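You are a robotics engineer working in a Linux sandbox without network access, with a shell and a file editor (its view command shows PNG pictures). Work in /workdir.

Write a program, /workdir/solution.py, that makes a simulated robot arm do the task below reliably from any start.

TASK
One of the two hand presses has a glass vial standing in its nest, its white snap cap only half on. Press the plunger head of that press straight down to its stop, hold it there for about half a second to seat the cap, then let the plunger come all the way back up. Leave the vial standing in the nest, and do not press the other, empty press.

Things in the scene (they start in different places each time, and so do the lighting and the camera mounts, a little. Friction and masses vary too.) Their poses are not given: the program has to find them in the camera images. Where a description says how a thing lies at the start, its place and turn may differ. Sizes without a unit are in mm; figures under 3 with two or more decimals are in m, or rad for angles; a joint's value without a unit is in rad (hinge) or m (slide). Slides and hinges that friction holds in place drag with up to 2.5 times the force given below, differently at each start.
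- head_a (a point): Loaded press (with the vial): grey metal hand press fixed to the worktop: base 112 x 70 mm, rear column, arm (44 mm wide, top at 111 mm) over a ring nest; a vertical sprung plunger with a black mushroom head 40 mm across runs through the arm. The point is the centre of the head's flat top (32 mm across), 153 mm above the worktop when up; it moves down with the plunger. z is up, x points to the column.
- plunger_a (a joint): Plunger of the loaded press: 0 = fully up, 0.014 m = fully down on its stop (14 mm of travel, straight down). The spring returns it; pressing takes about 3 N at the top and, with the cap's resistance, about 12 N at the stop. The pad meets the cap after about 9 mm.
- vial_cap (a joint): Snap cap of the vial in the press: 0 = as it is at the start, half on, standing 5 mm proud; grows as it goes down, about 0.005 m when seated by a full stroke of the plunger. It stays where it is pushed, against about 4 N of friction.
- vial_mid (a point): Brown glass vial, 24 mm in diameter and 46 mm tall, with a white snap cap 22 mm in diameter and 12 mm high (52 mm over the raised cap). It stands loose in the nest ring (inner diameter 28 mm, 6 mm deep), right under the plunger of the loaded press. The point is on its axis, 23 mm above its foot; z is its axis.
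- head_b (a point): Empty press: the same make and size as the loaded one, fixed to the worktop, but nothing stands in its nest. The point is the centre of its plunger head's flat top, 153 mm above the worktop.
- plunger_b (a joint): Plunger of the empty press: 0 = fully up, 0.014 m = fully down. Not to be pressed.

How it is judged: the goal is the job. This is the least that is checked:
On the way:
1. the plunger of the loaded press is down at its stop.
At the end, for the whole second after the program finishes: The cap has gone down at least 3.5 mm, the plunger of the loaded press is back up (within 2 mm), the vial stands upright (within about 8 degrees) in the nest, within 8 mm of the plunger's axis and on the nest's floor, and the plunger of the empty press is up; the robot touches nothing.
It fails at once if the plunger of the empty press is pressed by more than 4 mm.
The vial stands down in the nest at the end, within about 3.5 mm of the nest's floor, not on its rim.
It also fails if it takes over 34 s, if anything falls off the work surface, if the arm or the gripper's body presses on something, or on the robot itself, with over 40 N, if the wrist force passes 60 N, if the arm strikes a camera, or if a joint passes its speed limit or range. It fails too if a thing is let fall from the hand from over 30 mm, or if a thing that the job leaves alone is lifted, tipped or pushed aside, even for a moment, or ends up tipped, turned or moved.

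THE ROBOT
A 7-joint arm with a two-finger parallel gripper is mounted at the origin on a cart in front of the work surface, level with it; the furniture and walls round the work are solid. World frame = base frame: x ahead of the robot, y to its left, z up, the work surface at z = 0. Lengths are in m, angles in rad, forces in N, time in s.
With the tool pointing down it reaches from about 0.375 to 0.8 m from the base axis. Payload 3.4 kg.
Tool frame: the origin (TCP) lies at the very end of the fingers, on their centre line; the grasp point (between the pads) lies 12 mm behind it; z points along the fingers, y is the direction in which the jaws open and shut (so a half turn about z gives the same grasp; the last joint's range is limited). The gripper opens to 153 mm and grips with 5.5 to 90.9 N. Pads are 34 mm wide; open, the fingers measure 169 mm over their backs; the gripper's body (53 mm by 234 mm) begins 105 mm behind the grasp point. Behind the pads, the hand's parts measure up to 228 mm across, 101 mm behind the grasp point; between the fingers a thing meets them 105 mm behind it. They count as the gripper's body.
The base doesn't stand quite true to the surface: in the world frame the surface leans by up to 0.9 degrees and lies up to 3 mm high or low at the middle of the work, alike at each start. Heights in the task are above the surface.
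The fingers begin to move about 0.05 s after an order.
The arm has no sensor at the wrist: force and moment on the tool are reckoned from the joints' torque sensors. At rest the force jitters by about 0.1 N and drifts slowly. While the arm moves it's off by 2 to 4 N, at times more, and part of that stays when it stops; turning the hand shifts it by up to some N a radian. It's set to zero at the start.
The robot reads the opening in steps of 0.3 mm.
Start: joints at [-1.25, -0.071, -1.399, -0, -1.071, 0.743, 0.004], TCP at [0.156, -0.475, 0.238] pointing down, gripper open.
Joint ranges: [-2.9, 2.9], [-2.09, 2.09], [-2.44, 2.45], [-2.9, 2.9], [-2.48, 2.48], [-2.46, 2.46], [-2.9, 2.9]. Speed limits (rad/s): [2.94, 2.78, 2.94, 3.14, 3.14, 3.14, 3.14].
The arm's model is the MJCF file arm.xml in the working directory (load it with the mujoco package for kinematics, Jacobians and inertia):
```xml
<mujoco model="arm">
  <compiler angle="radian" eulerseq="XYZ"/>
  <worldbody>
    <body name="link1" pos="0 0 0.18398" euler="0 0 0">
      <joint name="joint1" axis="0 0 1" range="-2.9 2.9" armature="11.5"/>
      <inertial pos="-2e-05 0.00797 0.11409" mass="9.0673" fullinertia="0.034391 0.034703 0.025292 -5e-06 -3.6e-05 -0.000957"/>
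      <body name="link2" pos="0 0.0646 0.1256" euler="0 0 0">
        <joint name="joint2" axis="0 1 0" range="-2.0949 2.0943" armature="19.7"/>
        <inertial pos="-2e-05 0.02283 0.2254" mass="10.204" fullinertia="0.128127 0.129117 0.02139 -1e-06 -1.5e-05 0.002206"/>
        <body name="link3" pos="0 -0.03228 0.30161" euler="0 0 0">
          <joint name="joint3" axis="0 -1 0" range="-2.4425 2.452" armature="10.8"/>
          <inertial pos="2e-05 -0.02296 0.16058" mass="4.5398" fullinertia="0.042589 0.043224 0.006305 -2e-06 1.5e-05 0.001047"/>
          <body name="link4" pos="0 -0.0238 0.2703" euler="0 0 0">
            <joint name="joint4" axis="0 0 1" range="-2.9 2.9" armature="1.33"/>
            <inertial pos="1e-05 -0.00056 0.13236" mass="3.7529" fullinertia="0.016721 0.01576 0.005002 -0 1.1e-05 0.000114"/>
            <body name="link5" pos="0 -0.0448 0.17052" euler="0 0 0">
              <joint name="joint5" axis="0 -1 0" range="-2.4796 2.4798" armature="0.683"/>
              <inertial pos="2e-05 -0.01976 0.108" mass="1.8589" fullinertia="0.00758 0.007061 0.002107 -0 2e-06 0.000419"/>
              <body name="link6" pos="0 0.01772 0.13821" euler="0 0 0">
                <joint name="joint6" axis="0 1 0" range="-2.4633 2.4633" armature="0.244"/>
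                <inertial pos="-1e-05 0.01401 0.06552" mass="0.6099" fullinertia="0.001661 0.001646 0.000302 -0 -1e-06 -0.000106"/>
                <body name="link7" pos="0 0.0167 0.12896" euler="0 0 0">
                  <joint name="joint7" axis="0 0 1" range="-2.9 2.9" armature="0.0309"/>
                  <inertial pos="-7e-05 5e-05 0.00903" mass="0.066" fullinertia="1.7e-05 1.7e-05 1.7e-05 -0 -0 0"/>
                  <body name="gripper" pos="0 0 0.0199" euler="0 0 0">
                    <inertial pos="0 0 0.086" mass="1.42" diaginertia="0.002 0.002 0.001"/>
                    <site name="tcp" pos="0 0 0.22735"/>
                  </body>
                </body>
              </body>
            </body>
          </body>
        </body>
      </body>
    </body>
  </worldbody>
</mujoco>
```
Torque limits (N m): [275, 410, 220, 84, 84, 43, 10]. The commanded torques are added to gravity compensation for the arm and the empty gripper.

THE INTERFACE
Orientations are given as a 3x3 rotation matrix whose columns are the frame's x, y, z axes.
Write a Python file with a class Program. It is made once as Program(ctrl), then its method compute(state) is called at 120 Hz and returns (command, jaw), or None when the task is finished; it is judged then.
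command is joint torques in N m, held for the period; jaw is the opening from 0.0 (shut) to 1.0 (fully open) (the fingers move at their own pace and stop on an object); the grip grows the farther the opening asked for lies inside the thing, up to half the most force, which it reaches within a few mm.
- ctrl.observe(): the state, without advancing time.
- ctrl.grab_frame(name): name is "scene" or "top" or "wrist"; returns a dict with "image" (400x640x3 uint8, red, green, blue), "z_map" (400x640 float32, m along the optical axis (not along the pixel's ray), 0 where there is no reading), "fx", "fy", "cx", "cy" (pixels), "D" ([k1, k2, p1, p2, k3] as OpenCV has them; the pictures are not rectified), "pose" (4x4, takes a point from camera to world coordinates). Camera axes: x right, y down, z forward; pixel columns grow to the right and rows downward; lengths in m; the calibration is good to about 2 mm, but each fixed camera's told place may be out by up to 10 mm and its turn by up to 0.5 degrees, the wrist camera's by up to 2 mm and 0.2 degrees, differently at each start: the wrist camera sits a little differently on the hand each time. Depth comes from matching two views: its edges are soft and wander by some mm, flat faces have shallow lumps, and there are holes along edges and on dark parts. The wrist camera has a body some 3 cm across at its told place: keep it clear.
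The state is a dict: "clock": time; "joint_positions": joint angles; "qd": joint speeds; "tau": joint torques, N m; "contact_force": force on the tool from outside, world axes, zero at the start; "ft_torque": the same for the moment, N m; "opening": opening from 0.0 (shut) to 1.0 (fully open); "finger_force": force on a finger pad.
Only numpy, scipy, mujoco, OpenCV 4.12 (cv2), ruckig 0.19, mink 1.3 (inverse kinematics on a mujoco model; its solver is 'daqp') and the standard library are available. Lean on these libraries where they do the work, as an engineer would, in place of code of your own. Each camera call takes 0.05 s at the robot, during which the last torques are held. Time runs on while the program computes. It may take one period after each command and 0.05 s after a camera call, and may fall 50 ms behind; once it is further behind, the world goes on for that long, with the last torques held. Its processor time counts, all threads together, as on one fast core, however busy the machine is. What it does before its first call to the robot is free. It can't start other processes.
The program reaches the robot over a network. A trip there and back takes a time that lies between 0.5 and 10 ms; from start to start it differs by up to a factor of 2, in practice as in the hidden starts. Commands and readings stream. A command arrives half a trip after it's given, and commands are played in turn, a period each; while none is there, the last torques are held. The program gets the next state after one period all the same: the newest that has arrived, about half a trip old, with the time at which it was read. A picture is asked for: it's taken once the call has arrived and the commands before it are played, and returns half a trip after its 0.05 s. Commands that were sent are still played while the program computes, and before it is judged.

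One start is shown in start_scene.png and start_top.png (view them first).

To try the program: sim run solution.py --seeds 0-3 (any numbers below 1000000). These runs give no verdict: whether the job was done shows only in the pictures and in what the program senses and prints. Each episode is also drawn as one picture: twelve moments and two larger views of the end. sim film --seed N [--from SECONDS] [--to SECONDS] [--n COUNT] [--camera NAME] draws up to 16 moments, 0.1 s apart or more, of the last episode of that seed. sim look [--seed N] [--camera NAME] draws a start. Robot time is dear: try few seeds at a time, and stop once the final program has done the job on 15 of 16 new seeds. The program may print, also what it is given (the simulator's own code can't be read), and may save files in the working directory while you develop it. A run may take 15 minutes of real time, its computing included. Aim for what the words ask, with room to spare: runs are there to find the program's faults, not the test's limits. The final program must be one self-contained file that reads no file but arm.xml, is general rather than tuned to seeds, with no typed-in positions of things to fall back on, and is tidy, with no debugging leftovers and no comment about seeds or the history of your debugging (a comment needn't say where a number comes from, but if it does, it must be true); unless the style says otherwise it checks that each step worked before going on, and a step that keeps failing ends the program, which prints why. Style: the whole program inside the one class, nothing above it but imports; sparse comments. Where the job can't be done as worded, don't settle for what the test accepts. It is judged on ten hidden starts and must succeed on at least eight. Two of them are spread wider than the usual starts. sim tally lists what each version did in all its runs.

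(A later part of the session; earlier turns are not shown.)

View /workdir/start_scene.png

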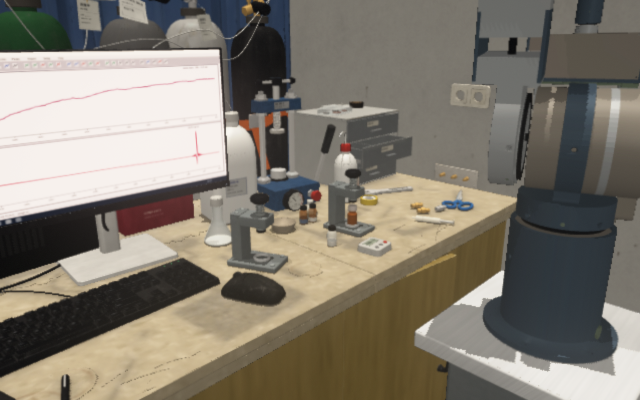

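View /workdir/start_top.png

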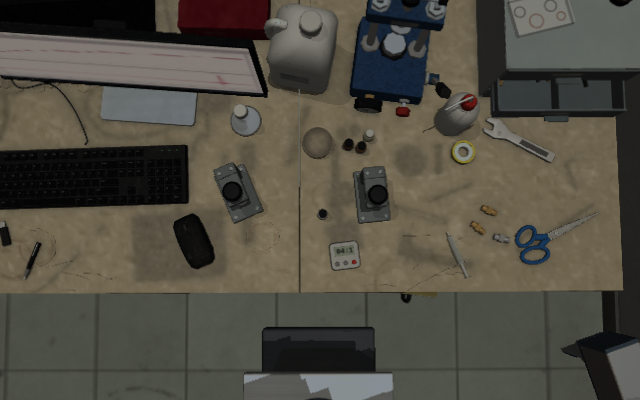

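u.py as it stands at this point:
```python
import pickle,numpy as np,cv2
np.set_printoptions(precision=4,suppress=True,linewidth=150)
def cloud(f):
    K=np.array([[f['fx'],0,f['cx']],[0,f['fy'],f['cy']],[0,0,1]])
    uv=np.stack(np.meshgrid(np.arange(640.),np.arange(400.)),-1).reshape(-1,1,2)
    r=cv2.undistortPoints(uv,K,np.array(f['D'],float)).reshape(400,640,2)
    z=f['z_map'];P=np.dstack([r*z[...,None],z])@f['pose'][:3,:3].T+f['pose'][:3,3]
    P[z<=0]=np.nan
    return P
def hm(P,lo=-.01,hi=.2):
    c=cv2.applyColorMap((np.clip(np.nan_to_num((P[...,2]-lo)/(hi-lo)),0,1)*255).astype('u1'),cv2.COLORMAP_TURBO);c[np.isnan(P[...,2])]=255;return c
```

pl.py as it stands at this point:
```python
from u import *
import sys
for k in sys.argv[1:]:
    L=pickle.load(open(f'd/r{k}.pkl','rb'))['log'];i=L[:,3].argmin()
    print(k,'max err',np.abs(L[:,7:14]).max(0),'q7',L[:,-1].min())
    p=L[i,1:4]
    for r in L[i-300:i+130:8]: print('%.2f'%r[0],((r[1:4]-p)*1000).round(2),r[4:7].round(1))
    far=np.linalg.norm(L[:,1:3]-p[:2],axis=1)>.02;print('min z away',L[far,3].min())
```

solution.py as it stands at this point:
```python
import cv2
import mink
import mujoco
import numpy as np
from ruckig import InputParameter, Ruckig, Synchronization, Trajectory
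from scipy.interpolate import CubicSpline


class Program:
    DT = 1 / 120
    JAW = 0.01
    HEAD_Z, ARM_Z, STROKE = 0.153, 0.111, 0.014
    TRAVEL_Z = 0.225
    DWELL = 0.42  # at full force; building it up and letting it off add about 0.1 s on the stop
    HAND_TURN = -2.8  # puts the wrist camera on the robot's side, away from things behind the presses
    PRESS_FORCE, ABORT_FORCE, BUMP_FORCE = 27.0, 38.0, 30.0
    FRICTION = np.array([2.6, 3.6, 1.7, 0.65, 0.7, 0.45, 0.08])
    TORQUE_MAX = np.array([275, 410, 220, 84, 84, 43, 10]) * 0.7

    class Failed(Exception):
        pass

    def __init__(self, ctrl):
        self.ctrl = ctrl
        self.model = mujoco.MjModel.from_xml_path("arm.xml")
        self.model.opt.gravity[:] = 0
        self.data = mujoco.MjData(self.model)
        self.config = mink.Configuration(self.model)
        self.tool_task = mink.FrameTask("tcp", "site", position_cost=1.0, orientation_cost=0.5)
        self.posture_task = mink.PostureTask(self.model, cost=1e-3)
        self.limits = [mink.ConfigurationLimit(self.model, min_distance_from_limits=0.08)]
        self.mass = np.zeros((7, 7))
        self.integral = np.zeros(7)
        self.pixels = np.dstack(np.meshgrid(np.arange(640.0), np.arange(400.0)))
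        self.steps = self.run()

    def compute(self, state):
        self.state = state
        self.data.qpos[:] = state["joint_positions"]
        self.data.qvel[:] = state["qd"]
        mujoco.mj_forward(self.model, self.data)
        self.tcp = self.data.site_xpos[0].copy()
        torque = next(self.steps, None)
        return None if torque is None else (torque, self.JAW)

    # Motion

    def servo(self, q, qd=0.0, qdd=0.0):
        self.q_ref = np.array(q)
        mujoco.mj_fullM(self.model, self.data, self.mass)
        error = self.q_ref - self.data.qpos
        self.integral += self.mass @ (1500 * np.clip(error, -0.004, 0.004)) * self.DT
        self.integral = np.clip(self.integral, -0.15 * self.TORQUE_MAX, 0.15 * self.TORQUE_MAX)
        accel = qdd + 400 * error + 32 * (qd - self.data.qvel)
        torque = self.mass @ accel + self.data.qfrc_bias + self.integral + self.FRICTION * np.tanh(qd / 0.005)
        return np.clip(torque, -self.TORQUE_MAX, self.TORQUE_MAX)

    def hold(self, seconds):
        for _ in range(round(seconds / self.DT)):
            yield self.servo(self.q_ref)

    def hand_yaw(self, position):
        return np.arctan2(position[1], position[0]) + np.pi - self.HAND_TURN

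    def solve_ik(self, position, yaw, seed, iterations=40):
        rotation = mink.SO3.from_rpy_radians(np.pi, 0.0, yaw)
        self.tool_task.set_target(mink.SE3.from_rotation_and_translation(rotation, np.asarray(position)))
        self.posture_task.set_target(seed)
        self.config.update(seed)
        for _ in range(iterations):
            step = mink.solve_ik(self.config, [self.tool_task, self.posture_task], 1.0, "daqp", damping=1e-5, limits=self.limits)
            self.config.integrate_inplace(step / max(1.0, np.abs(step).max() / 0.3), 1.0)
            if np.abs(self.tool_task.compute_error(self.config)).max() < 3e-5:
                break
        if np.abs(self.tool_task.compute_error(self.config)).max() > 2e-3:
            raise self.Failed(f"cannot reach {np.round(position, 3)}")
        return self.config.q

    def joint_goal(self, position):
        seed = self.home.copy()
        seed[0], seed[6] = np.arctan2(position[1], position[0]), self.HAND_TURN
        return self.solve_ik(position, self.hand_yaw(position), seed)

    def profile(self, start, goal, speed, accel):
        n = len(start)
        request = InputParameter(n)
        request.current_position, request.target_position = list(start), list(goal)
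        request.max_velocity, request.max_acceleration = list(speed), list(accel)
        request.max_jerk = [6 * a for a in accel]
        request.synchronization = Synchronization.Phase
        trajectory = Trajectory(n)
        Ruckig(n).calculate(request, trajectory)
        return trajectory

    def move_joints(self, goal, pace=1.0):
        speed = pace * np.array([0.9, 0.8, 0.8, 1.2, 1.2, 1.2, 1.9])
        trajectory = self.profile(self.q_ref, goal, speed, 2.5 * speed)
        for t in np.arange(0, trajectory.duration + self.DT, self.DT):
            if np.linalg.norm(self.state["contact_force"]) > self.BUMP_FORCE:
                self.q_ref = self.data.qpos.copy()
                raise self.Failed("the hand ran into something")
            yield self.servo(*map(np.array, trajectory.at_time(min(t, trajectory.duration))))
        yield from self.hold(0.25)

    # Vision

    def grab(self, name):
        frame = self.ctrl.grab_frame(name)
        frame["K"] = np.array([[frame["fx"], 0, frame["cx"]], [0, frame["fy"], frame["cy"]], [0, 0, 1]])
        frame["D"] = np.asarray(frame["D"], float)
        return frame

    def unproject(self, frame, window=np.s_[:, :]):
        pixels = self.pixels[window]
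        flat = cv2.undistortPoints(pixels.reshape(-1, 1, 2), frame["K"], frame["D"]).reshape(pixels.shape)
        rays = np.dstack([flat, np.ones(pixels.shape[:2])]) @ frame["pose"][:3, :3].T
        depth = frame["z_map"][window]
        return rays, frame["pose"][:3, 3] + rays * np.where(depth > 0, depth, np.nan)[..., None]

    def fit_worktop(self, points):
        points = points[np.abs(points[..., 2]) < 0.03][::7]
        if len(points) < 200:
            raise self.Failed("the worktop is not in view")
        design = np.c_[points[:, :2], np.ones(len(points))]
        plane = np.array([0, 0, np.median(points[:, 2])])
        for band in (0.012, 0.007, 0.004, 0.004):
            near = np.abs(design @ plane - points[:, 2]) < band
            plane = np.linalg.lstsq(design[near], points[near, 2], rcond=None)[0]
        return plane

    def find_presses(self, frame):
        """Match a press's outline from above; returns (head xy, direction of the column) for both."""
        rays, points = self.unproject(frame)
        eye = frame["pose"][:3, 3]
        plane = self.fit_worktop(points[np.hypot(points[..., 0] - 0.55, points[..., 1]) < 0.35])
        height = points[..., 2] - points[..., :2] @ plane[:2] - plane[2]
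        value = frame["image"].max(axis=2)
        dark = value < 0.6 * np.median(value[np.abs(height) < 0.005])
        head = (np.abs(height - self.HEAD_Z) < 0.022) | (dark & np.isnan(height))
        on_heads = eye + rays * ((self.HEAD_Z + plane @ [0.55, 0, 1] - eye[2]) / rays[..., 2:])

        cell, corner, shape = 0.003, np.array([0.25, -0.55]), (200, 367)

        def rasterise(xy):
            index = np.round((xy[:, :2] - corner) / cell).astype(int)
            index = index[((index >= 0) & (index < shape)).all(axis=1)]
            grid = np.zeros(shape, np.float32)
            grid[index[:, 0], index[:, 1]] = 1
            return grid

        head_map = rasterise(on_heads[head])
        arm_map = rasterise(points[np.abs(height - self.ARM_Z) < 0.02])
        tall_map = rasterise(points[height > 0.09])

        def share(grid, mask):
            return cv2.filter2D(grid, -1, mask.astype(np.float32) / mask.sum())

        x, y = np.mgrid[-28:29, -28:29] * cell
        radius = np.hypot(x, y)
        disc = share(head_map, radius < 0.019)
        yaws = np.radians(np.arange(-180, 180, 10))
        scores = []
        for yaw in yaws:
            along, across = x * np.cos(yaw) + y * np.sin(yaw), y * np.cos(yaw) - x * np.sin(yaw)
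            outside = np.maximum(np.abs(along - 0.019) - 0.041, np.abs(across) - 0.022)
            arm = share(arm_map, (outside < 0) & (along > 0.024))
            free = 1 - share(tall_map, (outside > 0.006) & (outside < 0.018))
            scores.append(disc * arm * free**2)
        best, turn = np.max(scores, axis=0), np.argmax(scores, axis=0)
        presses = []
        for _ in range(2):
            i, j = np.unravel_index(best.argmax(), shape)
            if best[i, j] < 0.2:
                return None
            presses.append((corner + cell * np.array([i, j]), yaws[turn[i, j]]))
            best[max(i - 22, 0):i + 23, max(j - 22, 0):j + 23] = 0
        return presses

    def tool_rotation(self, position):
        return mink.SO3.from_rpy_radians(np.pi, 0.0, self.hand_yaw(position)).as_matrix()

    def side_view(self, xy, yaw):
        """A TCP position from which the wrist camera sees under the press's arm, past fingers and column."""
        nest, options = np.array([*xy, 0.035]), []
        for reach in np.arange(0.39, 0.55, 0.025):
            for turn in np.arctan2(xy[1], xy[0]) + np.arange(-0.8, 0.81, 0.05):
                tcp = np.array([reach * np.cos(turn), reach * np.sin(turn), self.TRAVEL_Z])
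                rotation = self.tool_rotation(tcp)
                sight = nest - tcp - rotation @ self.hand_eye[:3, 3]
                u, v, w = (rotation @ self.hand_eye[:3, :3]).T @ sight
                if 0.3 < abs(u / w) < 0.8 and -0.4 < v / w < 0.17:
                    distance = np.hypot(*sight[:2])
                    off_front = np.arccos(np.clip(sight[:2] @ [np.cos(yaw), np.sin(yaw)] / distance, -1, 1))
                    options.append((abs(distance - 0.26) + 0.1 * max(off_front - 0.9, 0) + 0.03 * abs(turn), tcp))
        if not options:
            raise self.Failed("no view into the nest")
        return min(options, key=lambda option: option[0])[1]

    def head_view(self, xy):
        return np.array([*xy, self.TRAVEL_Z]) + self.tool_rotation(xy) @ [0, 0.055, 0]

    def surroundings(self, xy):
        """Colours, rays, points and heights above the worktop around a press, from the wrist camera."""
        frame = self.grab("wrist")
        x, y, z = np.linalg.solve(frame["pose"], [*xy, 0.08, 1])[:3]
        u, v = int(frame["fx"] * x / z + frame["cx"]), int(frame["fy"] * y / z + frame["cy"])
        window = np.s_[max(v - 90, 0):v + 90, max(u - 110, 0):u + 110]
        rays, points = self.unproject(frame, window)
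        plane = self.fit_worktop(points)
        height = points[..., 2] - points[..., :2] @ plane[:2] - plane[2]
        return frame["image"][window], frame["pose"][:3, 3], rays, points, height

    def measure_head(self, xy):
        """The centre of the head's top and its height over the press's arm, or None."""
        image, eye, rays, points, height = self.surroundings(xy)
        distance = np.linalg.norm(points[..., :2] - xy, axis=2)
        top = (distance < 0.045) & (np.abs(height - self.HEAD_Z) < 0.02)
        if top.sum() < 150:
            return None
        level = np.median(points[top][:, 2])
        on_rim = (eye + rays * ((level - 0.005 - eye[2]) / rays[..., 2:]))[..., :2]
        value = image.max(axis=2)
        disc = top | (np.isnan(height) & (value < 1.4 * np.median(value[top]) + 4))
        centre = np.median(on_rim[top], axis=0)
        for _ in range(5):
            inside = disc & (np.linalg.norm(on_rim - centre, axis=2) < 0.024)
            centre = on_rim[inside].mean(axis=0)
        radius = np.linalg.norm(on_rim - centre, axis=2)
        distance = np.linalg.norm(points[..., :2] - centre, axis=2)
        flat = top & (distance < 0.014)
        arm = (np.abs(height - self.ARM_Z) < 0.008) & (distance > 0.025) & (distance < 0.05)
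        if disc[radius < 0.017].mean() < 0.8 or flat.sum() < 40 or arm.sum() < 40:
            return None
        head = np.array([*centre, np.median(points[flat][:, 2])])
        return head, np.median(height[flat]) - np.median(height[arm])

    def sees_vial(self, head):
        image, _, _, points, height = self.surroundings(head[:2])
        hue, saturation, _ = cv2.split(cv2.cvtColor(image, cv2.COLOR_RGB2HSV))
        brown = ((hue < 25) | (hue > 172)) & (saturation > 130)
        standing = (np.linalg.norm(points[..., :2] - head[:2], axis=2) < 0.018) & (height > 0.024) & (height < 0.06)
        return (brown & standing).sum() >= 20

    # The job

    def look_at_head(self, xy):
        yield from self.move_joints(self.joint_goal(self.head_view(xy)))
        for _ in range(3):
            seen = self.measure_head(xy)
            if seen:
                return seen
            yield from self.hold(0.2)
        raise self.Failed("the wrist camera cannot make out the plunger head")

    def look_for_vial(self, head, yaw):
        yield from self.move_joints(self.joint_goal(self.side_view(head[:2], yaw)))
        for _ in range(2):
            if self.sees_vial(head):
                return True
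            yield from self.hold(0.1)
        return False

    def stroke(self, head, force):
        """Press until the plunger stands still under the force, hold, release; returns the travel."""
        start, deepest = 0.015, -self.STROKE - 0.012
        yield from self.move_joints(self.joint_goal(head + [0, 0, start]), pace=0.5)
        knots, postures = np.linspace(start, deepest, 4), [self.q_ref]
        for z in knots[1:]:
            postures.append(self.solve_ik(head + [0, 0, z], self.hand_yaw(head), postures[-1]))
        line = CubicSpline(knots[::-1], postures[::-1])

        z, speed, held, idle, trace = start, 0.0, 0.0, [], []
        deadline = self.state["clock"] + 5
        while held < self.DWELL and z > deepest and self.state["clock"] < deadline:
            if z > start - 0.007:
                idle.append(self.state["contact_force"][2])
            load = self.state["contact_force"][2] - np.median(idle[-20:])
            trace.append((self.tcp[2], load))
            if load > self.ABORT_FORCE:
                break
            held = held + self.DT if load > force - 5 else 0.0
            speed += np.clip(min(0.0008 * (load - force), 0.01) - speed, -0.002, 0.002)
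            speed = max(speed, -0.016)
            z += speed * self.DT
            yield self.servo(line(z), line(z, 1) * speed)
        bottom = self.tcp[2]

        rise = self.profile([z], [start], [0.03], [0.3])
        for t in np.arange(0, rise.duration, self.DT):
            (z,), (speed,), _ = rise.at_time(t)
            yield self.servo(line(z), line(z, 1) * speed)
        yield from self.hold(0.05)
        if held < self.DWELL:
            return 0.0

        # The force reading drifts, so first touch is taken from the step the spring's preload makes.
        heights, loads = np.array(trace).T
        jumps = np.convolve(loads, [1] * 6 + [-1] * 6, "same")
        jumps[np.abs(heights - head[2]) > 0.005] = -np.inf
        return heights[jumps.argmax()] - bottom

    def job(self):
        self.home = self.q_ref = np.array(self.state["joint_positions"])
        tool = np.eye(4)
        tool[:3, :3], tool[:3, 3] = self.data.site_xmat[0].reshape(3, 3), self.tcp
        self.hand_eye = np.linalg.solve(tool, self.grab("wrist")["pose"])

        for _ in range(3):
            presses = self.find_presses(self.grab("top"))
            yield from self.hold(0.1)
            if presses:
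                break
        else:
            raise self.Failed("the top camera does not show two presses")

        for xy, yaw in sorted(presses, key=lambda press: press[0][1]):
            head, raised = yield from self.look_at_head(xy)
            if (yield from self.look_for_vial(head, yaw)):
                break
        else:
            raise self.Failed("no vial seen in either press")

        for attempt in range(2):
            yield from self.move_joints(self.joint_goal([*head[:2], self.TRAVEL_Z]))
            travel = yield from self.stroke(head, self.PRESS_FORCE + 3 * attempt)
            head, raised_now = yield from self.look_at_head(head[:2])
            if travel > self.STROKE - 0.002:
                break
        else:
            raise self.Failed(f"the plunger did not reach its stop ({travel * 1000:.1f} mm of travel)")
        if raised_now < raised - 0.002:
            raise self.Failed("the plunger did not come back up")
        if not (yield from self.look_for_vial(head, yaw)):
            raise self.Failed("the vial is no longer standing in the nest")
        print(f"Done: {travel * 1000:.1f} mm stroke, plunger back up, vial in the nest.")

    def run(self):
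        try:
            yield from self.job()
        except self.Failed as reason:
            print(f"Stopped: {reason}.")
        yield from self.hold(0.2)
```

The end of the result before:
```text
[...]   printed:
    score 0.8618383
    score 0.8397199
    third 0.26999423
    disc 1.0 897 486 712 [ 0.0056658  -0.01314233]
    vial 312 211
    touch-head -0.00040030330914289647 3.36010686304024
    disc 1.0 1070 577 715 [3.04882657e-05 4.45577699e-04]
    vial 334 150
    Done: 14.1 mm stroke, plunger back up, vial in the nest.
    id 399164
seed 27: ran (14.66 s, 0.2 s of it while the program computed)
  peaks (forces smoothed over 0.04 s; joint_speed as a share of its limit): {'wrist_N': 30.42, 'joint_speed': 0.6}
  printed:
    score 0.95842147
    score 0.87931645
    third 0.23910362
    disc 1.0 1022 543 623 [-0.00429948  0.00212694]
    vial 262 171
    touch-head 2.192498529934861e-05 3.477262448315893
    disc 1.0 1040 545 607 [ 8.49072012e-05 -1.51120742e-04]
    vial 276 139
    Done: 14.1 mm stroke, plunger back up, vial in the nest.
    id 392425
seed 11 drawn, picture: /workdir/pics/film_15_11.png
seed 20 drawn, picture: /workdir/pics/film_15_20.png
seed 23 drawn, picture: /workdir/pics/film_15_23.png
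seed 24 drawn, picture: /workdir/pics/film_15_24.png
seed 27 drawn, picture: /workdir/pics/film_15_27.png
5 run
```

```bash
cd /workdir; sed -i 's/best\[i, j\] < 0.2:/best[i, j] < 0.4:/' solution.py; python - <<'E'
from u import *
R=[]
for k in(377693,408994,385175,399164,392425):
    o=pickle.load(open(f'd/r{k}.pkl','rb'));L=o['log'];i=L[:,3].argmin();p=L[i,1:4]
    print(k,p,'time on stop',np.ptp(L[L[:,3]<p[2]+.0002,0]).round(2))
    Q=cloud(o['fr'][1][1]).reshape(-1,3);Q=Q[(Q[:,2]>.22)&(Q[:,0]>.4)]
    a=np.arctan2(p[1],p[0])+np.pi+2.8;d=Q[:,:2]-p[:2];u=np.abs(d@[np.cos(a),np.sin(a)])-.0265;v=np.abs(d@[-np.sin(a),np.cos(a)])-.117
    print(' hand clearance',np.hypot(u.clip(0),v.clip(0)).min().round(3))
    c=[]
    for n,f in(o['fr'][-3],o['fr'][-1]):
        x=np.linalg.inv(f['pose'])@[p[0],p[1],.05,1];u=int(f['fx']*x[0]/x[2]+f['cx']);v=int(f['fy']*x[1]/x[2]+f['cy'])
        c.append(cv2.resize(f['image'][v-25:v+25,u-25:u+25,::-1],(300,300),interpolation=cv2.INTER_CUBIC))
    R.append(np.vstack(c))
cv2.imwrite('m1.png',np.hstack(R))
E
cat solution.py
```

View /workdir/m1.png

View /workdir/pics/film_15_23.png

```text
377693 [0.582  0.0501 0.1386] time on stop 0.61
 hand clearance 0.071
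408994 [ 0.5137 -0.1841  0.1367] time on stop 0.6
 hand clearance 0.153
385175 [0.6202 0.1307 0.1394] time on stop 0.62
 hand clearance 0.068
399164 [ 0.4537 -0.0831  0.1373] time on stop 0.6
 hand clearance 0.208
392425 [ 0.4348 -0.0769  0.1372] time on stop 0.61
 hand clearance 0.225
import cv2
import mink
import mujoco
import numpy as np
from ruckig import InputParameter, Ruckig, Synchronization, Trajectory
from scipy.interpolate import CubicSpline


class Program:
    DT = 1 / 120
    JAW = 0.01
    HEAD_Z, ARM_Z, STROKE = 0.153, 0.111, 0.014
    TRAVEL_Z = 0.225
    DWELL = 0.42  # at full force; building it up and letting it off add about 0.1 s on the stop
    HAND_TURN = -2.8  # puts the wrist camera on the robot's side, away from things behind the presses
    PRESS_FORCE, ABORT_FORCE, BUMP_FORCE = 27.0, 38.0, 30.0
    FRICTION = np.array([2.6, 3.6, 1.7, 0.65, 0.7, 0.45, 0.08])
    TORQUE_MAX = np.array([275, 410, 220, 84, 84, 43, 10]) * 0.7

    class Failed(Exception):
        pass

    def __init__(self, ctrl):
        self.ctrl = ctrl
        self.model = mujoco.MjModel.from_xml_path("arm.xml")
        self.model.opt.gravity[:] = 0
        self.data = mujoco.MjData(self.model)
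        self.config = mink.Configuration(self.model)
        self.tool_task = mink.FrameTask("tcp", "site", position_cost=1.0, orientation_cost=0.5)
        self.posture_task = mink.PostureTask(self.model, cost=1e-3)
        self.limits = [mink.ConfigurationLimit(self.model, min_distance_from_limits=0.08)]
        self.mass = np.zeros((7, 7))
        self.integral = np.zeros(7)
        self.pixels = np.dstack(np.meshgrid(np.arange(640.0), np.arange(400.0)))
        self.steps = self.run()

    def compute(self, state):
        self.state = state
        self.data.qpos[:] = state["joint_positions"]
        self.data.qvel[:] = state["qd"]
        mujoco.mj_forward(self.model, self.data)
        self.tcp = self.data.site_xpos[0].copy()
        torque = next(self.steps, None)
        return None if torque is None else (torque, self.JAW)

    # Motion

    def servo(self, q, qd=0.0, qdd=0.0):
        self.q_ref = np.array(q)
        mujoco.mj_fullM(self.model, self.data, self.mass)
        error = self.q_ref - self.data.qpos
        self.integral += self.mass @ (1500 * np.clip(error, -0.004, 0.004)) * self.DT
        self.integral = np.clip(self.integral, -0.15 * self.TORQUE_MAX, 0.15 * self.TORQUE_MAX)
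        accel = qdd + 400 * error + 32 * (qd - self.data.qvel)
        torque = self.mass @ accel + self.data.qfrc_bias + self.integral + self.FRICTION * np.tanh(qd / 0.005)
        return np.clip(torque, -self.TORQUE_MAX, self.TORQUE_MAX)

    def hold(self, seconds):
        for _ in range(round(seconds / self.DT)):
            yield self.servo(self.q_ref)

    def hand_yaw(self, position):
        return np.arctan2(position[1], position[0]) + np.pi - self.HAND_TURN

    def solve_ik(self, position, yaw, seed, iterations=40):
        rotation = mink.SO3.from_rpy_radians(np.pi, 0.0, yaw)
        self.tool_task.set_target(mink.SE3.from_rotation_and_translation(rotation, np.asarray(position)))
        self.posture_task.set_target(seed)
        self.config.update(seed)
        for _ in range(iterations):
            step = mink.solve_ik(self.config, [self.tool_task, self.posture_task], 1.0, "daqp", damping=1e-5, limits=self.limits)
            self.config.integrate_inplace(step / max(1.0, np.abs(step).max() / 0.3), 1.0)
            if np.abs(self.tool_task.compute_error(self.config)).max() < 3e-5:
                break
        if np.abs(self.tool_task.compute_error(self.config)).max() > 2e-3:
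            raise self.Failed(f"cannot reach {np.round(position, 3)}")
        return self.config.q

    def joint_goal(self, position):
        seed = self.home.copy()
        seed[0], seed[6] = np.arctan2(position[1], position[0]), self.HAND_TURN
        return self.solve_ik(position, self.hand_yaw(position), seed)

    def profile(self, start, goal, speed, accel):
        n = len(start)
        request = InputParameter(n)
        request.current_position, request.target_position = list(start), list(goal)
        request.max_velocity, request.max_acceleration = list(speed), list(accel)
        request.max_jerk = [6 * a for a in accel]
        request.synchronization = Synchronization.Phase
        trajectory = Trajectory(n)
        Ruckig(n).calculate(request, trajectory)
        return trajectory

    def move_joints(self, goal, pace=1.0):
        speed = pace * np.array([0.9, 0.8, 0.8, 1.2, 1.2, 1.2, 1.9])
        trajectory = self.profile(self.q_ref, goal, speed, 2.5 * speed)
        for t in np.arange(0, trajectory.duration + self.DT, self.DT):
            if np.linalg.norm(self.state["contact_force"]) > self.BUMP_FORCE:
                self.q_ref = self.data.qpos.copy()
                raise self.Failed("the hand ran into something")
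            yield self.servo(*map(np.array, trajectory.at_time(min(t, trajectory.duration))))
        yield from self.hold(0.25)

    # Vision

    def grab(self, name):
        frame = self.ctrl.grab_frame(name)
        frame["K"] = np.array([[frame["fx"], 0, frame["cx"]], [0, frame["fy"], frame["cy"]], [0, 0, 1]])
        frame["D"] = np.asarray(frame["D"], float)
        return frame

    def unproject(self, frame, window=np.s_[:, :]):
        pixels = self.pixels[window]
        flat = cv2.undistortPoints(pixels.reshape(-1, 1, 2), frame["K"], frame["D"]).reshape(pixels.shape)
        rays = np.dstack([flat, np.ones(pixels.shape[:2])]) @ frame["pose"][:3, :3].T
        depth = frame["z_map"][window]
        return rays, frame["pose"][:3, 3] + rays * np.where(depth > 0, depth, np.nan)[..., None]

    def fit_worktop(self, points):
        points = points[np.abs(points[..., 2]) < 0.03][::7]
        if len(points) < 200:
            raise self.Failed("the worktop is not in view")
        design = np.c_[points[:, :2], np.ones(len(points))]
        plane = np.array([0, 0, np.median(points[:, 2])])
        for band in (0.012, 0.007, 0.004, 0.004):
            near = np.abs(design @ plane - points[:, 2]) < band
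            plane = np.linalg.lstsq(design[near], points[near, 2], rcond=None)[0]
        return plane

    def find_presses(self, frame):
        """Match a press's outline from above; returns (head xy, direction of the column) for both."""
        rays, points = self.unproject(frame)
        eye = frame["pose"][:3, 3]
        plane = self.fit_worktop(points[np.hypot(points[..., 0] - 0.55, points[..., 1]) < 0.35])
        height = points[..., 2] - points[..., :2] @ plane[:2] - plane[2]
        value = frame["image"].max(axis=2)
        dark = value < 0.6 * np.median(value[np.abs(height) < 0.005])
        head = (np.abs(height - self.HEAD_Z) < 0.022) | (dark & np.isnan(height))
        on_heads = eye + rays * ((self.HEAD_Z + plane @ [0.55, 0, 1] - eye[2]) / rays[..., 2:])

        cell, corner, shape = 0.003, np.array([0.25, -0.55]), (200, 367)

        def rasterise(xy):
            index = np.round((xy[:, :2] - corner) / cell).astype(int)
            index = index[((index >= 0) & (index < shape)).all(axis=1)]
            grid = np.zeros(shape, np.float32)
            grid[index[:, 0], index[:, 1]] = 1
            return grid

        head_map = rasterise(on_heads[head])
        arm_map = rasterise(points[np.abs(height - self.ARM_Z) < 0.02])
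        tall_map = rasterise(points[height > 0.09])

        def share(grid, mask):
            return cv2.filter2D(grid, -1, mask.astype(np.float32) / mask.sum())

        x, y = np.mgrid[-28:29, -28:29] * cell
        radius = np.hypot(x, y)
        disc = share(head_map, radius < 0.019)
        yaws = np.radians(np.arange(-180, 180, 10))
        scores = []
        for yaw in yaws:
            along, across = x * np.cos(yaw) + y * np.sin(yaw), y * np.cos(yaw) - x * np.sin(yaw)
            outside = np.maximum(np.abs(along - 0.019) - 0.041, np.abs(across) - 0.022)
            arm = share(arm_map, (outside < 0) & (along > 0.024))
            free = 1 - share(tall_map, (outside > 0.006) & (outside < 0.018))
            scores.append(disc * arm * free**2)
        best, turn = np.max(scores, axis=0), np.argmax(scores, axis=0)
        presses = []
        for _ in range(2):
            i, j = np.unravel_index(best.argmax(), shape)
            if best[i, j] < 0.4:
                return None
            presses.append((corner + cell * np.array([i, j]), yaws[turn[i, j]]))
            best[max(i - 22, 0):i + 23, max(j - 22, 0):j + 23] = 0
        return presses

    def tool_rotation(self, position):
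        return mink.SO3.from_rpy_radians(np.pi, 0.0, self.hand_yaw(position)).as_matrix()

    def side_view(self, xy, yaw):
        """A TCP position from which the wrist camera sees under the press's arm, past fingers and column."""
        nest, options = np.array([*xy, 0.035]), []
        for reach in np.arange(0.39, 0.55, 0.025):
            for turn in np.arctan2(xy[1], xy[0]) + np.arange(-0.8, 0.81, 0.05):
                tcp = np.array([reach * np.cos(turn), reach * np.sin(turn), self.TRAVEL_Z])
                rotation = self.tool_rotation(tcp)
                sight = nest - tcp - rotation @ self.hand_eye[:3, 3]
                u, v, w = (rotation @ self.hand_eye[:3, :3]).T @ sight
                if 0.3 < abs(u / w) < 0.8 and -0.4 < v / w < 0.17:
                    distance = np.hypot(*sight[:2])
                    off_front = np.arccos(np.clip(sight[:2] @ [np.cos(yaw), np.sin(yaw)] / distance, -1, 1))
                    options.append((abs(distance - 0.26) + 0.1 * max(off_front - 0.9, 0) + 0.03 * abs(turn), tcp))
        if not options:
            raise self.Failed("no view into the nest")
        return min(options, key=lambda option: option[0])[1]

    def head_view(self, xy):
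        return np.array([*xy, self.TRAVEL_Z]) + self.tool_rotation(xy) @ [0, 0.055, 0]

    def surroundings(self, xy):
        """Colours, rays, points and heights above the worktop around a press, from the wrist camera."""
        frame = self.grab("wrist")
        x, y, z = np.linalg.solve(frame["pose"], [*xy, 0.08, 1])[:3]
        u, v = int(frame["fx"] * x / z + frame["cx"]), int(frame["fy"] * y / z + frame["cy"])
        window = np.s_[max(v - 90, 0):v + 90, max(u - 110, 0):u + 110]
        rays, points = self.unproject(frame, window)
        plane = self.fit_worktop(points)
        height = points[..., 2] - points[..., :2] @ plane[:2] - plane[2]
        return frame["image"][window], frame["pose"][:3, 3], rays, points, height

    def measure_head(self, xy):
        """The centre of the head's top and its height over the press's arm, or None."""
        image, eye, rays, points, height = self.surroundings(xy)
        distance = np.linalg.norm(points[..., :2] - xy, axis=2)
        top = (distance < 0.045) & (np.abs(height - self.HEAD_Z) < 0.02)
        if top.sum() < 150:
            return None
        level = np.median(points[top][:, 2])
        on_rim = (eye + rays * ((level - 0.005 - eye[2]) / rays[..., 2:]))[..., :2]
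        value = image.max(axis=2)
        disc = top | (np.isnan(height) & (value < 1.4 * np.median(value[top]) + 4))
        centre = np.median(on_rim[top], axis=0)
        for _ in range(5):
            inside = disc & (np.linalg.norm(on_rim - centre, axis=2) < 0.024)
            centre = on_rim[inside].mean(axis=0)
        radius = np.linalg.norm(on_rim - centre, axis=2)
        distance = np.linalg.norm(points[..., :2] - centre, axis=2)
        flat = top & (distance < 0.014)
        arm = (np.abs(height - self.ARM_Z) < 0.008) & (distance > 0.025) & (distance < 0.05)
        if disc[radius < 0.017].mean() < 0.8 or flat.sum() < 40 or arm.sum() < 40:
            return None
        head = np.array([*centre, np.median(points[flat][:, 2])])
        return head, np.median(height[flat]) - np.median(height[arm])

    def sees_vial(self, head):
        image, _, _, points, height = self.surroundings(head[:2])
        hue, saturation, _ = cv2.split(cv2.cvtColor(image, cv2.COLOR_RGB2HSV))
        brown = ((hue < 25) | (hue > 172)) & (saturation > 130)
        standing = (np.linalg.norm(points[..., :2] - head[:2], axis=2) < 0.018) & (height > 0.024) & (height < 0.06)
        return (brown & standing).sum() >= 20

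    # The job

    def look_at_head(self, xy):
        yield from self.move_joints(self.joint_goal(self.head_view(xy)))
        for _ in range(3):
            seen = self.measure_head(xy)
            if seen:
                return seen
            yield from self.hold(0.2)
        raise self.Failed("the wrist camera cannot make out the plunger head")

    def look_for_vial(self, head, yaw):
        yield from self.move_joints(self.joint_goal(self.side_view(head[:2], yaw)))
        for _ in range(2):
            if self.sees_vial(head):
                return True
            yield from self.hold(0.1)
        return False

    def stroke(self, head, force):
        """Press until the plunger stands still under the force, hold, release; returns the travel."""
        start, deepest = 0.015, -self.STROKE - 0.012
        yield from self.move_joints(self.joint_goal(head + [0, 0, start]), pace=0.5)
        knots, postures = np.linspace(start, deepest, 4), [self.q_ref]
        for z in knots[1:]:
            postures.append(self.solve_ik(head + [0, 0, z], self.hand_yaw(head), postures[-1]))
        line = CubicSpline(knots[::-1], postures[::-1])

        z, speed, held, idle, trace = start, 0.0, 0.0, [], []
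        deadline = self.state["clock"] + 5
        while held < self.DWELL and z > deepest and self.state["clock"] < deadline:
            if z > start - 0.007:
                idle.append(self.state["contact_force"][2])
            load = self.state["contact_force"][2] - np.median(idle[-20:])
            trace.append((self.tcp[2], load))
            if load > self.ABORT_FORCE:
                break
            held = held + self.DT if load > force - 5 else 0.0
            speed += np.clip(min(0.0008 * (load - force), 0.01) - speed, -0.002, 0.002)
            speed = max(speed, -0.016)
            z += speed * self.DT
            yield self.servo(line(z), line(z, 1) * speed)
        bottom = self.tcp[2]

        rise = self.profile([z], [start], [0.03], [0.3])
        for t in np.arange(0, rise.duration, self.DT):
            (z,), (speed,), _ = rise.at_time(t)
            yield self.servo(line(z), line(z, 1) * speed)
        yield from self.hold(0.05)
        if held < self.DWELL:
            return 0.0

        # The force reading drifts, so first touch is taken from the step the spring's preload makes.
        heights, loads = np.array(trace).T
        jumps = np.convolve(loads, [1] * 6 + [-1] * 6, "same")
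        jumps[np.abs(heights - head[2]) > 0.005] = -np.inf
        return heights[jumps.argmax()] - bottom

    def job(self):
        self.home = self.q_ref = np.array(self.state["joint_positions"])
        tool = np.eye(4)
        tool[:3, :3], tool[:3, 3] = self.data.site_xmat[0].reshape(3, 3), self.tcp
        self.hand_eye = np.linalg.solve(tool, self.grab("wrist")["pose"])

        for _ in range(3):
            presses = self.find_presses(self.grab("top"))
            yield from self.hold(0.1)
            if presses:
                break
        else:
            raise self.Failed("the top camera does not show two presses")

        for xy, yaw in sorted(presses, key=lambda press: press[0][1]):
            head, raised = yield from self.look_at_head(xy)
            if (yield from self.look_for_vial(head, yaw)):
                break
        else:
            raise self.Failed("no vial seen in either press")

        for attempt in range(2):
            yield from self.move_joints(self.joint_goal([*head[:2], self.TRAVEL_Z]))
            travel = yield from self.stroke(head, self.PRESS_FORCE + 3 * attempt)
            head, raised_now = yield from self.look_at_head(head[:2])
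            if travel > self.STROKE - 0.002:
                break
        else:
            raise self.Failed(f"the plunger did not reach its stop ({travel * 1000:.1f} mm of travel)")
        if raised_now < raised - 0.002:
            raise self.Failed("the plunger did not come back up")
        if not (yield from self.look_for_vial(head, yaw)):
            raise self.Failed("the vial is no longer standing in the nest")
        print(f"Done: {travel * 1000:.1f} mm stroke, plunger back up, vial in the nest.")

    def run(self):
        try:
            yield from self.job()
        except self.Failed as reason:
            print(f"Stopped: {reason}.")
        yield from self.hold(0.2)
```

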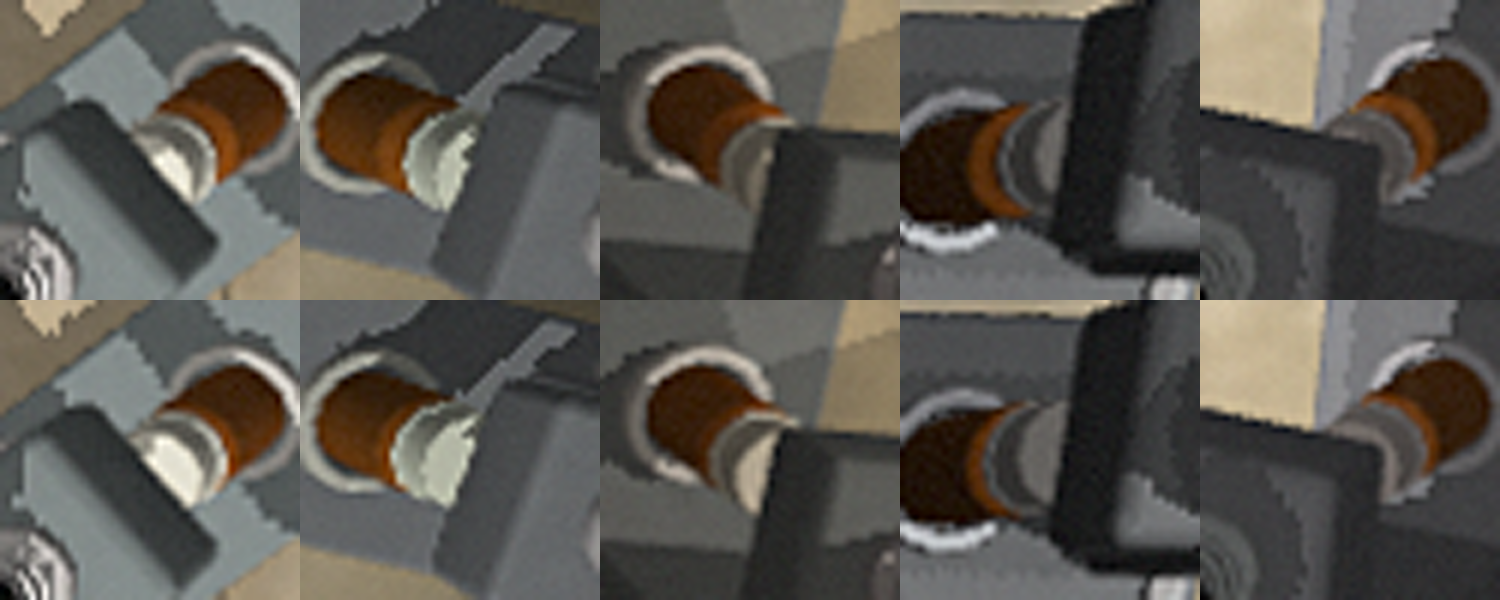

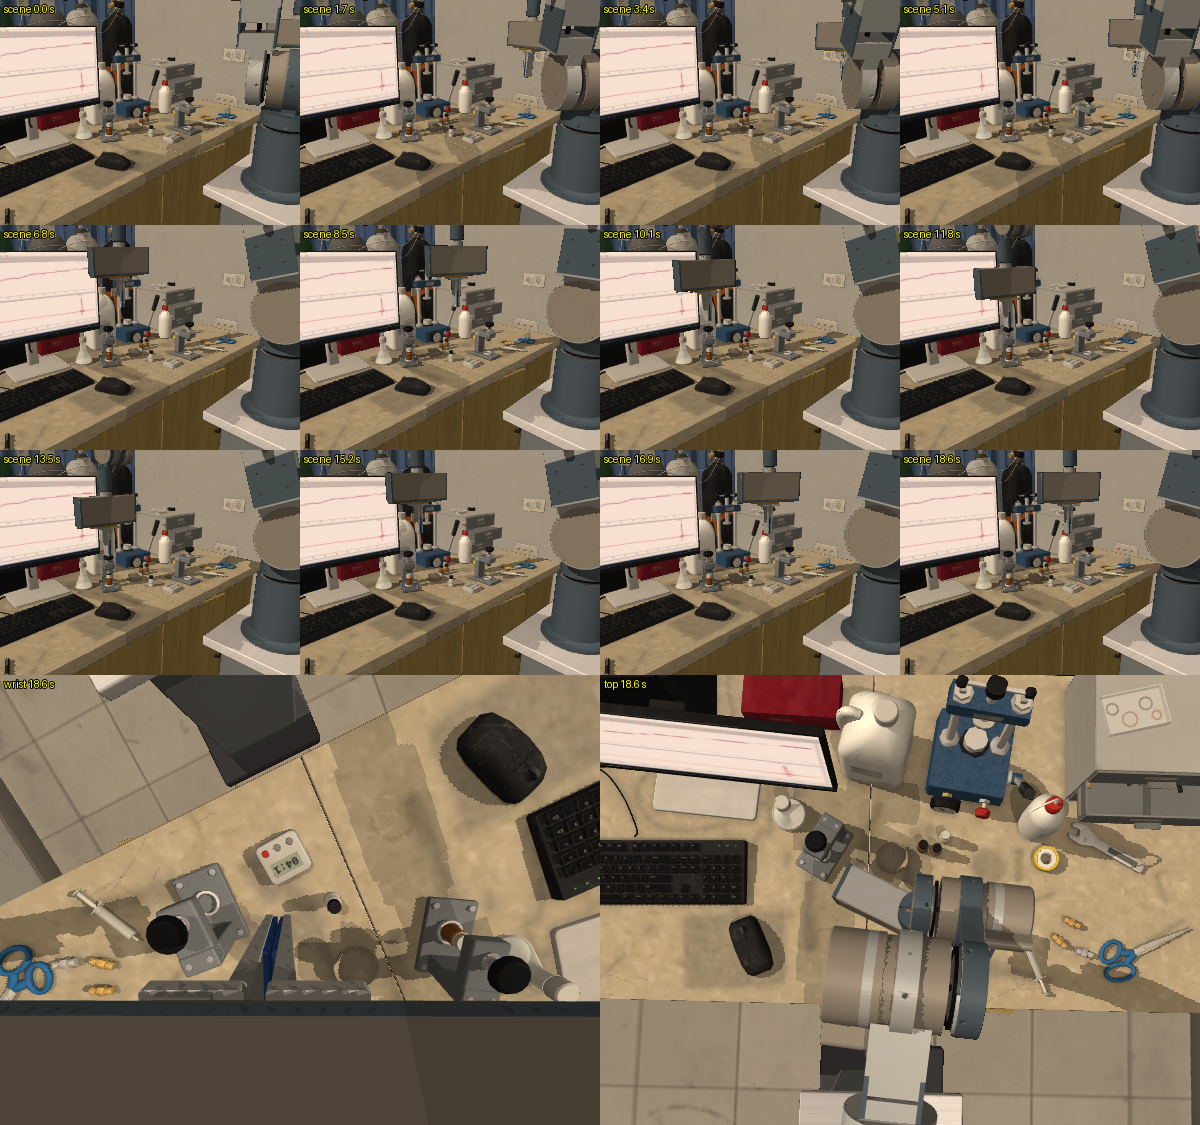

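```bash
cd /workdir; python - <<'E'
s=open('solution.py').read()
s=s.replace("DWELL = 0.42  # at full force; building it up and letting it off add about 0.1 s on the stop","DWELL = 0.38  # at full force; building it up and letting it off add under 0.2 s on the stop")
s=s.replace('''            step = mink.solve_ik(self.config, [self.tool_task, self.posture_task], 1.0, "daqp", damping=1e-5, limits=self.limits)''','''            step = mink.solve_ik(self.config, tasks, 1.0, "daqp", damping=1e-5, limits=self.limits)''')
s=s.replace("        self.config.update(seed)\n","        self.config.update(seed)\n        tasks = [self.tool_task, self.posture_task]\n")
s=s.replace('"""Colours, rays,','"""Colours, camera position, rays,').replace("around a press, from the wrist camera.","near a press, from the wrist.")
open('solution.py','w').write(s)
E
sim run solution.py --seeds 1000-1007 | grep -v "printed:"
```

```text
seed 1000: ran (14.43 s, 0.29 s of it while the program computed)
  peaks (forces smoothed over 0.04 s; joint_speed as a share of its limit): {'wrist_N': 28.78, 'joint_speed': 0.6}
    Done: 14.1 mm stroke, plunger back up, vial in the nest.
seed 1001: ran (17.6 s, 0.07 s of it while the program computed)
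  peaks (forces smoothed over 0.04 s; joint_speed as a share of its limit): {'wrist_N': 28.58, 'joint_speed': 0.6}
    Done: 14.1 mm stroke, plunger back up, vial in the nest.
seed 1002: ran (14.52 s, 0.08 s of it while the program computed)
  peaks (forces smoothed over 0.04 s; joint_speed as a share of its limit): {'wrist_N': 29.3, 'joint_speed': 0.6}
    Done: 14.1 mm stroke, plunger back up, vial in the nest.
seed 1003: ran (17.28 s, 0.08 s of it while the program computed)
  peaks (forces smoothed over 0.04 s; joint_speed as a share of its limit): {'wrist_N': 29.35, 'joint_speed': 0.6}
    Done: 14.1 mm stroke, plunger back up, vial in the nest.
seed 1004: ran (17.56 s, 0.08 s of it while the program computed)
  peaks (forces smoothed over 0.04 s; joint_speed as a share of its limit): {'wrist_N': 28.12, 'joint_speed': 0.6}
    Done: 14.1 mm stroke, plunger back up, vial in the nest.
seed 1005: ran (17.46 s, 0.2 s of it while the program computed)
  peaks (forces smoothed over 0.04 s; joint_speed as a share of its limit): {'wrist_N': 30.53, 'joint_speed': 0.6}
    Done: 14.2 mm stroke, plunger back up, vial in the nest.
seed 1006: ran (14.07 s, 0.22 s of it while the program computed)
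  peaks (forces smoothed over 0.04 s; joint_speed as a share of its limit): {'wrist_N': 27.7, 'joint_speed': 0.6}
    Done: 14.1 mm stroke, plunger back up, vial in the nest.
seed 1007: ran (14.22 s, 0.16 s of it while the program computed)
  peaks (forces smoothed over 0.04 s; joint_speed as a share of its limit): {'wrist_N': 29.1, 'joint_speed': 0.6}
    Done: 14.2 mm stroke, plunger back up, vial in the nest.
seed 1000 drawn, picture: /workdir/pics/film_23_1000.png
seed 1001 drawn, picture: /workdir/pics/film_23_1001.png
seed 1002 drawn, picture: /workdir/pics/film_23_1002.png
seed 1003 drawn, picture: /workdir/pics/film_23_1003.png
seed 1004 drawn, picture: /workdir/pics/film_23_1004.png
seed 1005 drawn, picture: /workdir/pics/film_23_1005.png
seed 1006 drawn, picture: /workdir/pics/film_23_1006.png
seed 1007 drawn, picture: /workdir/pics/film_23_1007.png
8 run
```

```bash
cd /workdir; sim run solution.py --seeds 1008-1015 | grep -v "printed:\|drawn"; sim tally; python - <<'E'
import cv2,glob,numpy as np
I=[]
for s in range(1000,1016):
    i=cv2.imread(glob.glob(f'pics/film_*_{s}.png')[0])[675:1010,:600].copy();cv2.putText(i,str(s),(5,40),0,.8,(0,255,255),2);I.append(cv2.resize(i,None,fx=.8,fy=.8,interpolation=cv2.INTER_AREA))
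cv2.imwrite('m1.png',np.vstack([np.hstack(I[k:k+4]) for k in range(0,16,4)]))
E
```

View /workdir/m1.png

```text
seed 1008: ran (14.74 s, 0.12 s of it while the program computed)
  peaks (forces smoothed over 0.04 s; joint_speed as a share of its limit): {'wrist_N': 27.92, 'joint_speed': 0.6}
    Done: 14.2 mm stroke, plunger back up, vial in the nest.
seed 1009: ran (17.87 s, 0.26 s of it while the program computed)
  peaks (forces smoothed over 0.04 s; joint_speed as a share of its limit): {'wrist_N': 27.32, 'joint_speed': 0.6}
    Done: 14.1 mm stroke, plunger back up, vial in the nest.
seed 1010: ran (13.98 s, 0.21 s of it while the program computed)
  peaks (forces smoothed over 0.04 s; joint_speed as a share of its limit): {'wrist_N': 28.47, 'joint_speed': 0.6}
    Done: 14.1 mm stroke, plunger back up, vial in the nest.
seed 1011: ran (14.34 s, 0.07 s of it while the program computed)
  peaks (forces smoothed over 0.04 s; joint_speed as a share of its limit): {'wrist_N': 26.8, 'joint_speed': 0.6}
    Done: 14.1 mm stroke, plunger back up, vial in the nest.
seed 1012: ran (17.48 s, 0.15 s of it while the program computed)
  peaks (forces smoothed over 0.04 s; joint_speed as a share of its limit): {'wrist_N': 31.42, 'joint_speed': 0.6}
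    Done: 14.2 mm stroke, plunger back up, vial in the nest.
seed 1013: ran (17.49 s, 0.17 s of it while the program computed)
  peaks (forces smoothed over 0.04 s; joint_speed as a share of its limit): {'wrist_N': 27.41, 'joint_speed': 0.6}
    Done: 14.1 mm stroke, plunger back up, vial in the nest.
seed 1014: ran (14.42 s, 0.15 s of it while the program computed)
  peaks (forces smoothed over 0.04 s; joint_speed as a share of its limit): {'wrist_N': 29.39, 'joint_speed': 0.6}
    Done: 14.2 mm stroke, plunger back up, vial in the nest.
seed 1015: ran (14.63 s, 0.15 s of it while the program computed)
  peaks (forces smoothed over 0.04 s; joint_speed as a share of its limit): {'wrist_N': 29.8, 'joint_speed': 0.6}
    Done: 14.1 mm stroke, plunger back up, vial in the nest.
8 run
version 1, grab.py: 5 runs, on seeds 1-5; peak wrist force 0 N, highest fall 0 mm, largest shift of a thing to be left alone 0 mm
version 2, ex1.py: 3 runs, on seeds 3-5; peak wrist force 2 N, highest fall 0 mm, largest shift of a thing to be left alone 0 mm
version 3, dev.py: 2 runs, on seeds 5-6; peak wrist force 28 N, highest fall 0 mm, largest shift of a thing to be left alone 0 mm
version 4, dev.py: 5 runs, on seeds 11,20,23-24,27; peak wrist force 31 N, highest fall 0 mm, largest shift of a thing to be left alone 0 mm
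version 5, solution.py as it stands: 16 runs, on seeds 1000-1015; peak wrist force 31 N, highest fall 0 mm, largest shift of a thing to be left alone 0 mm
```

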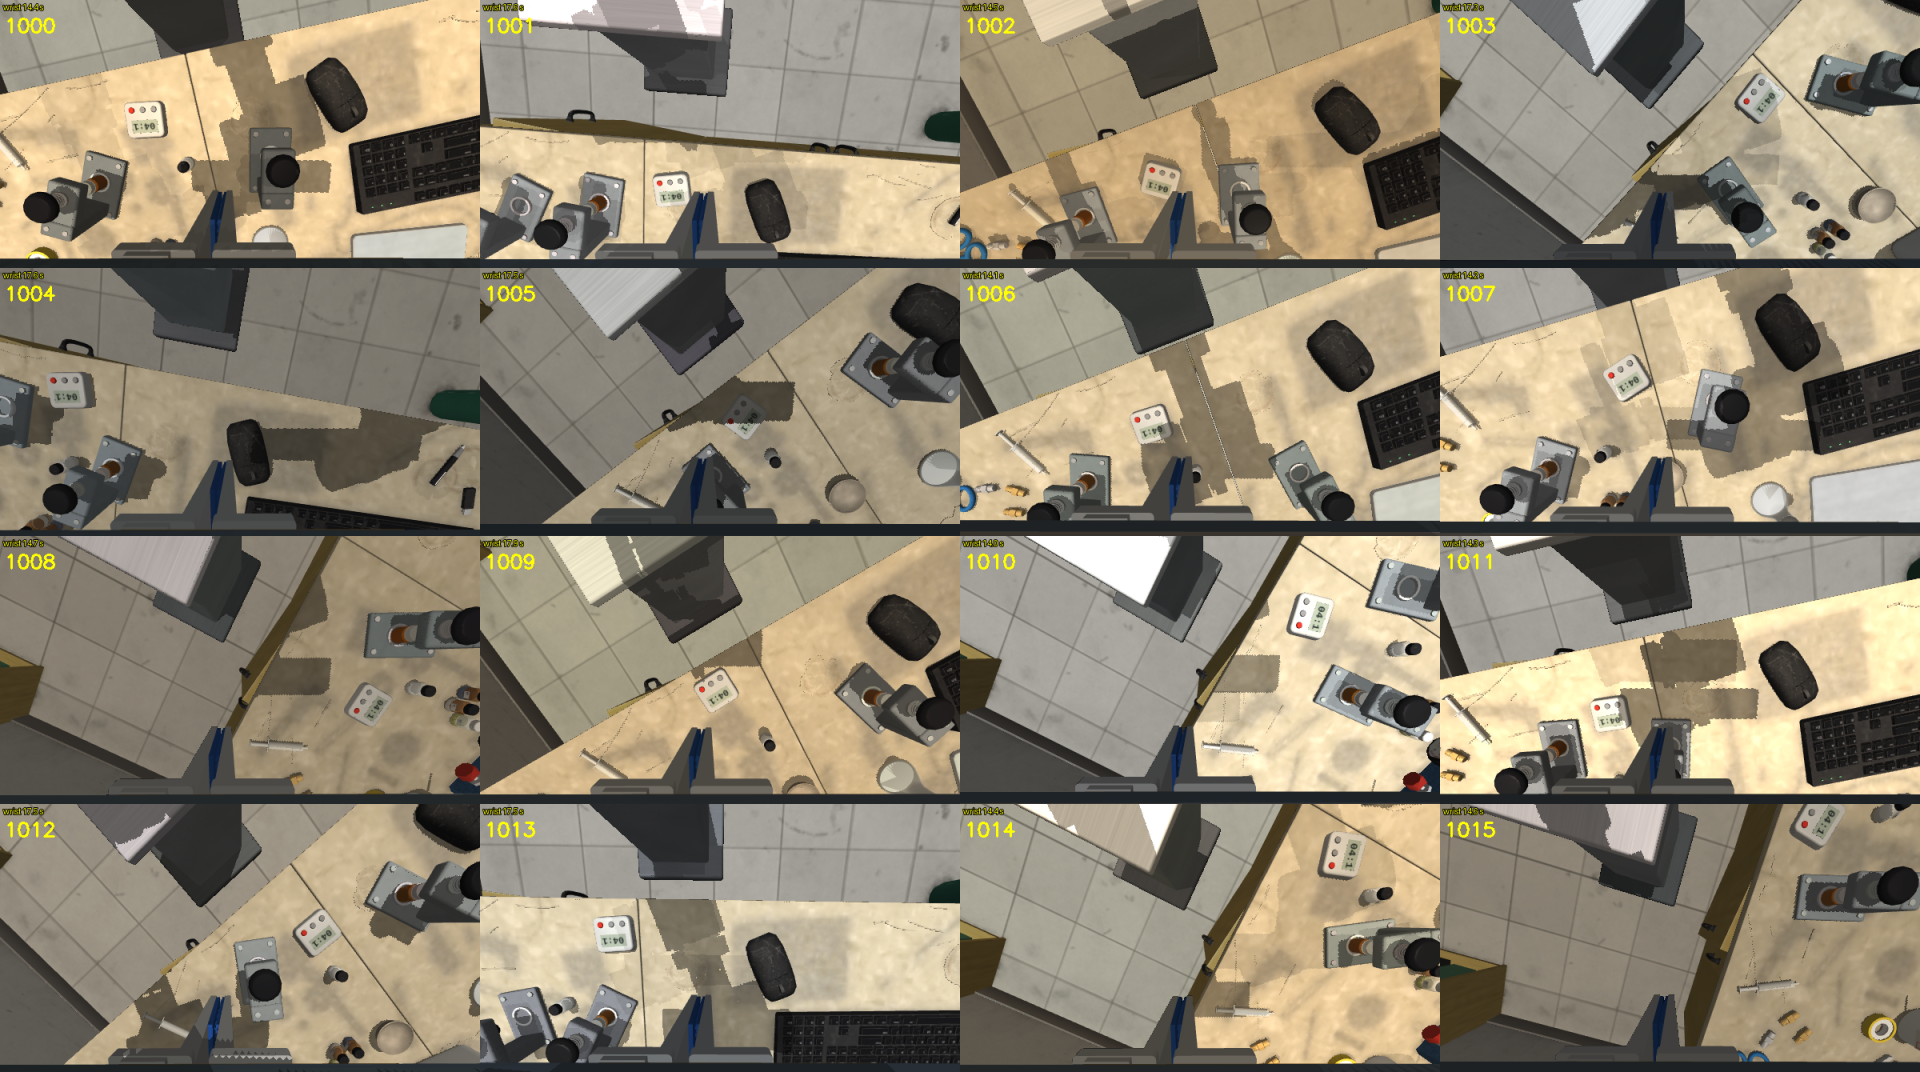

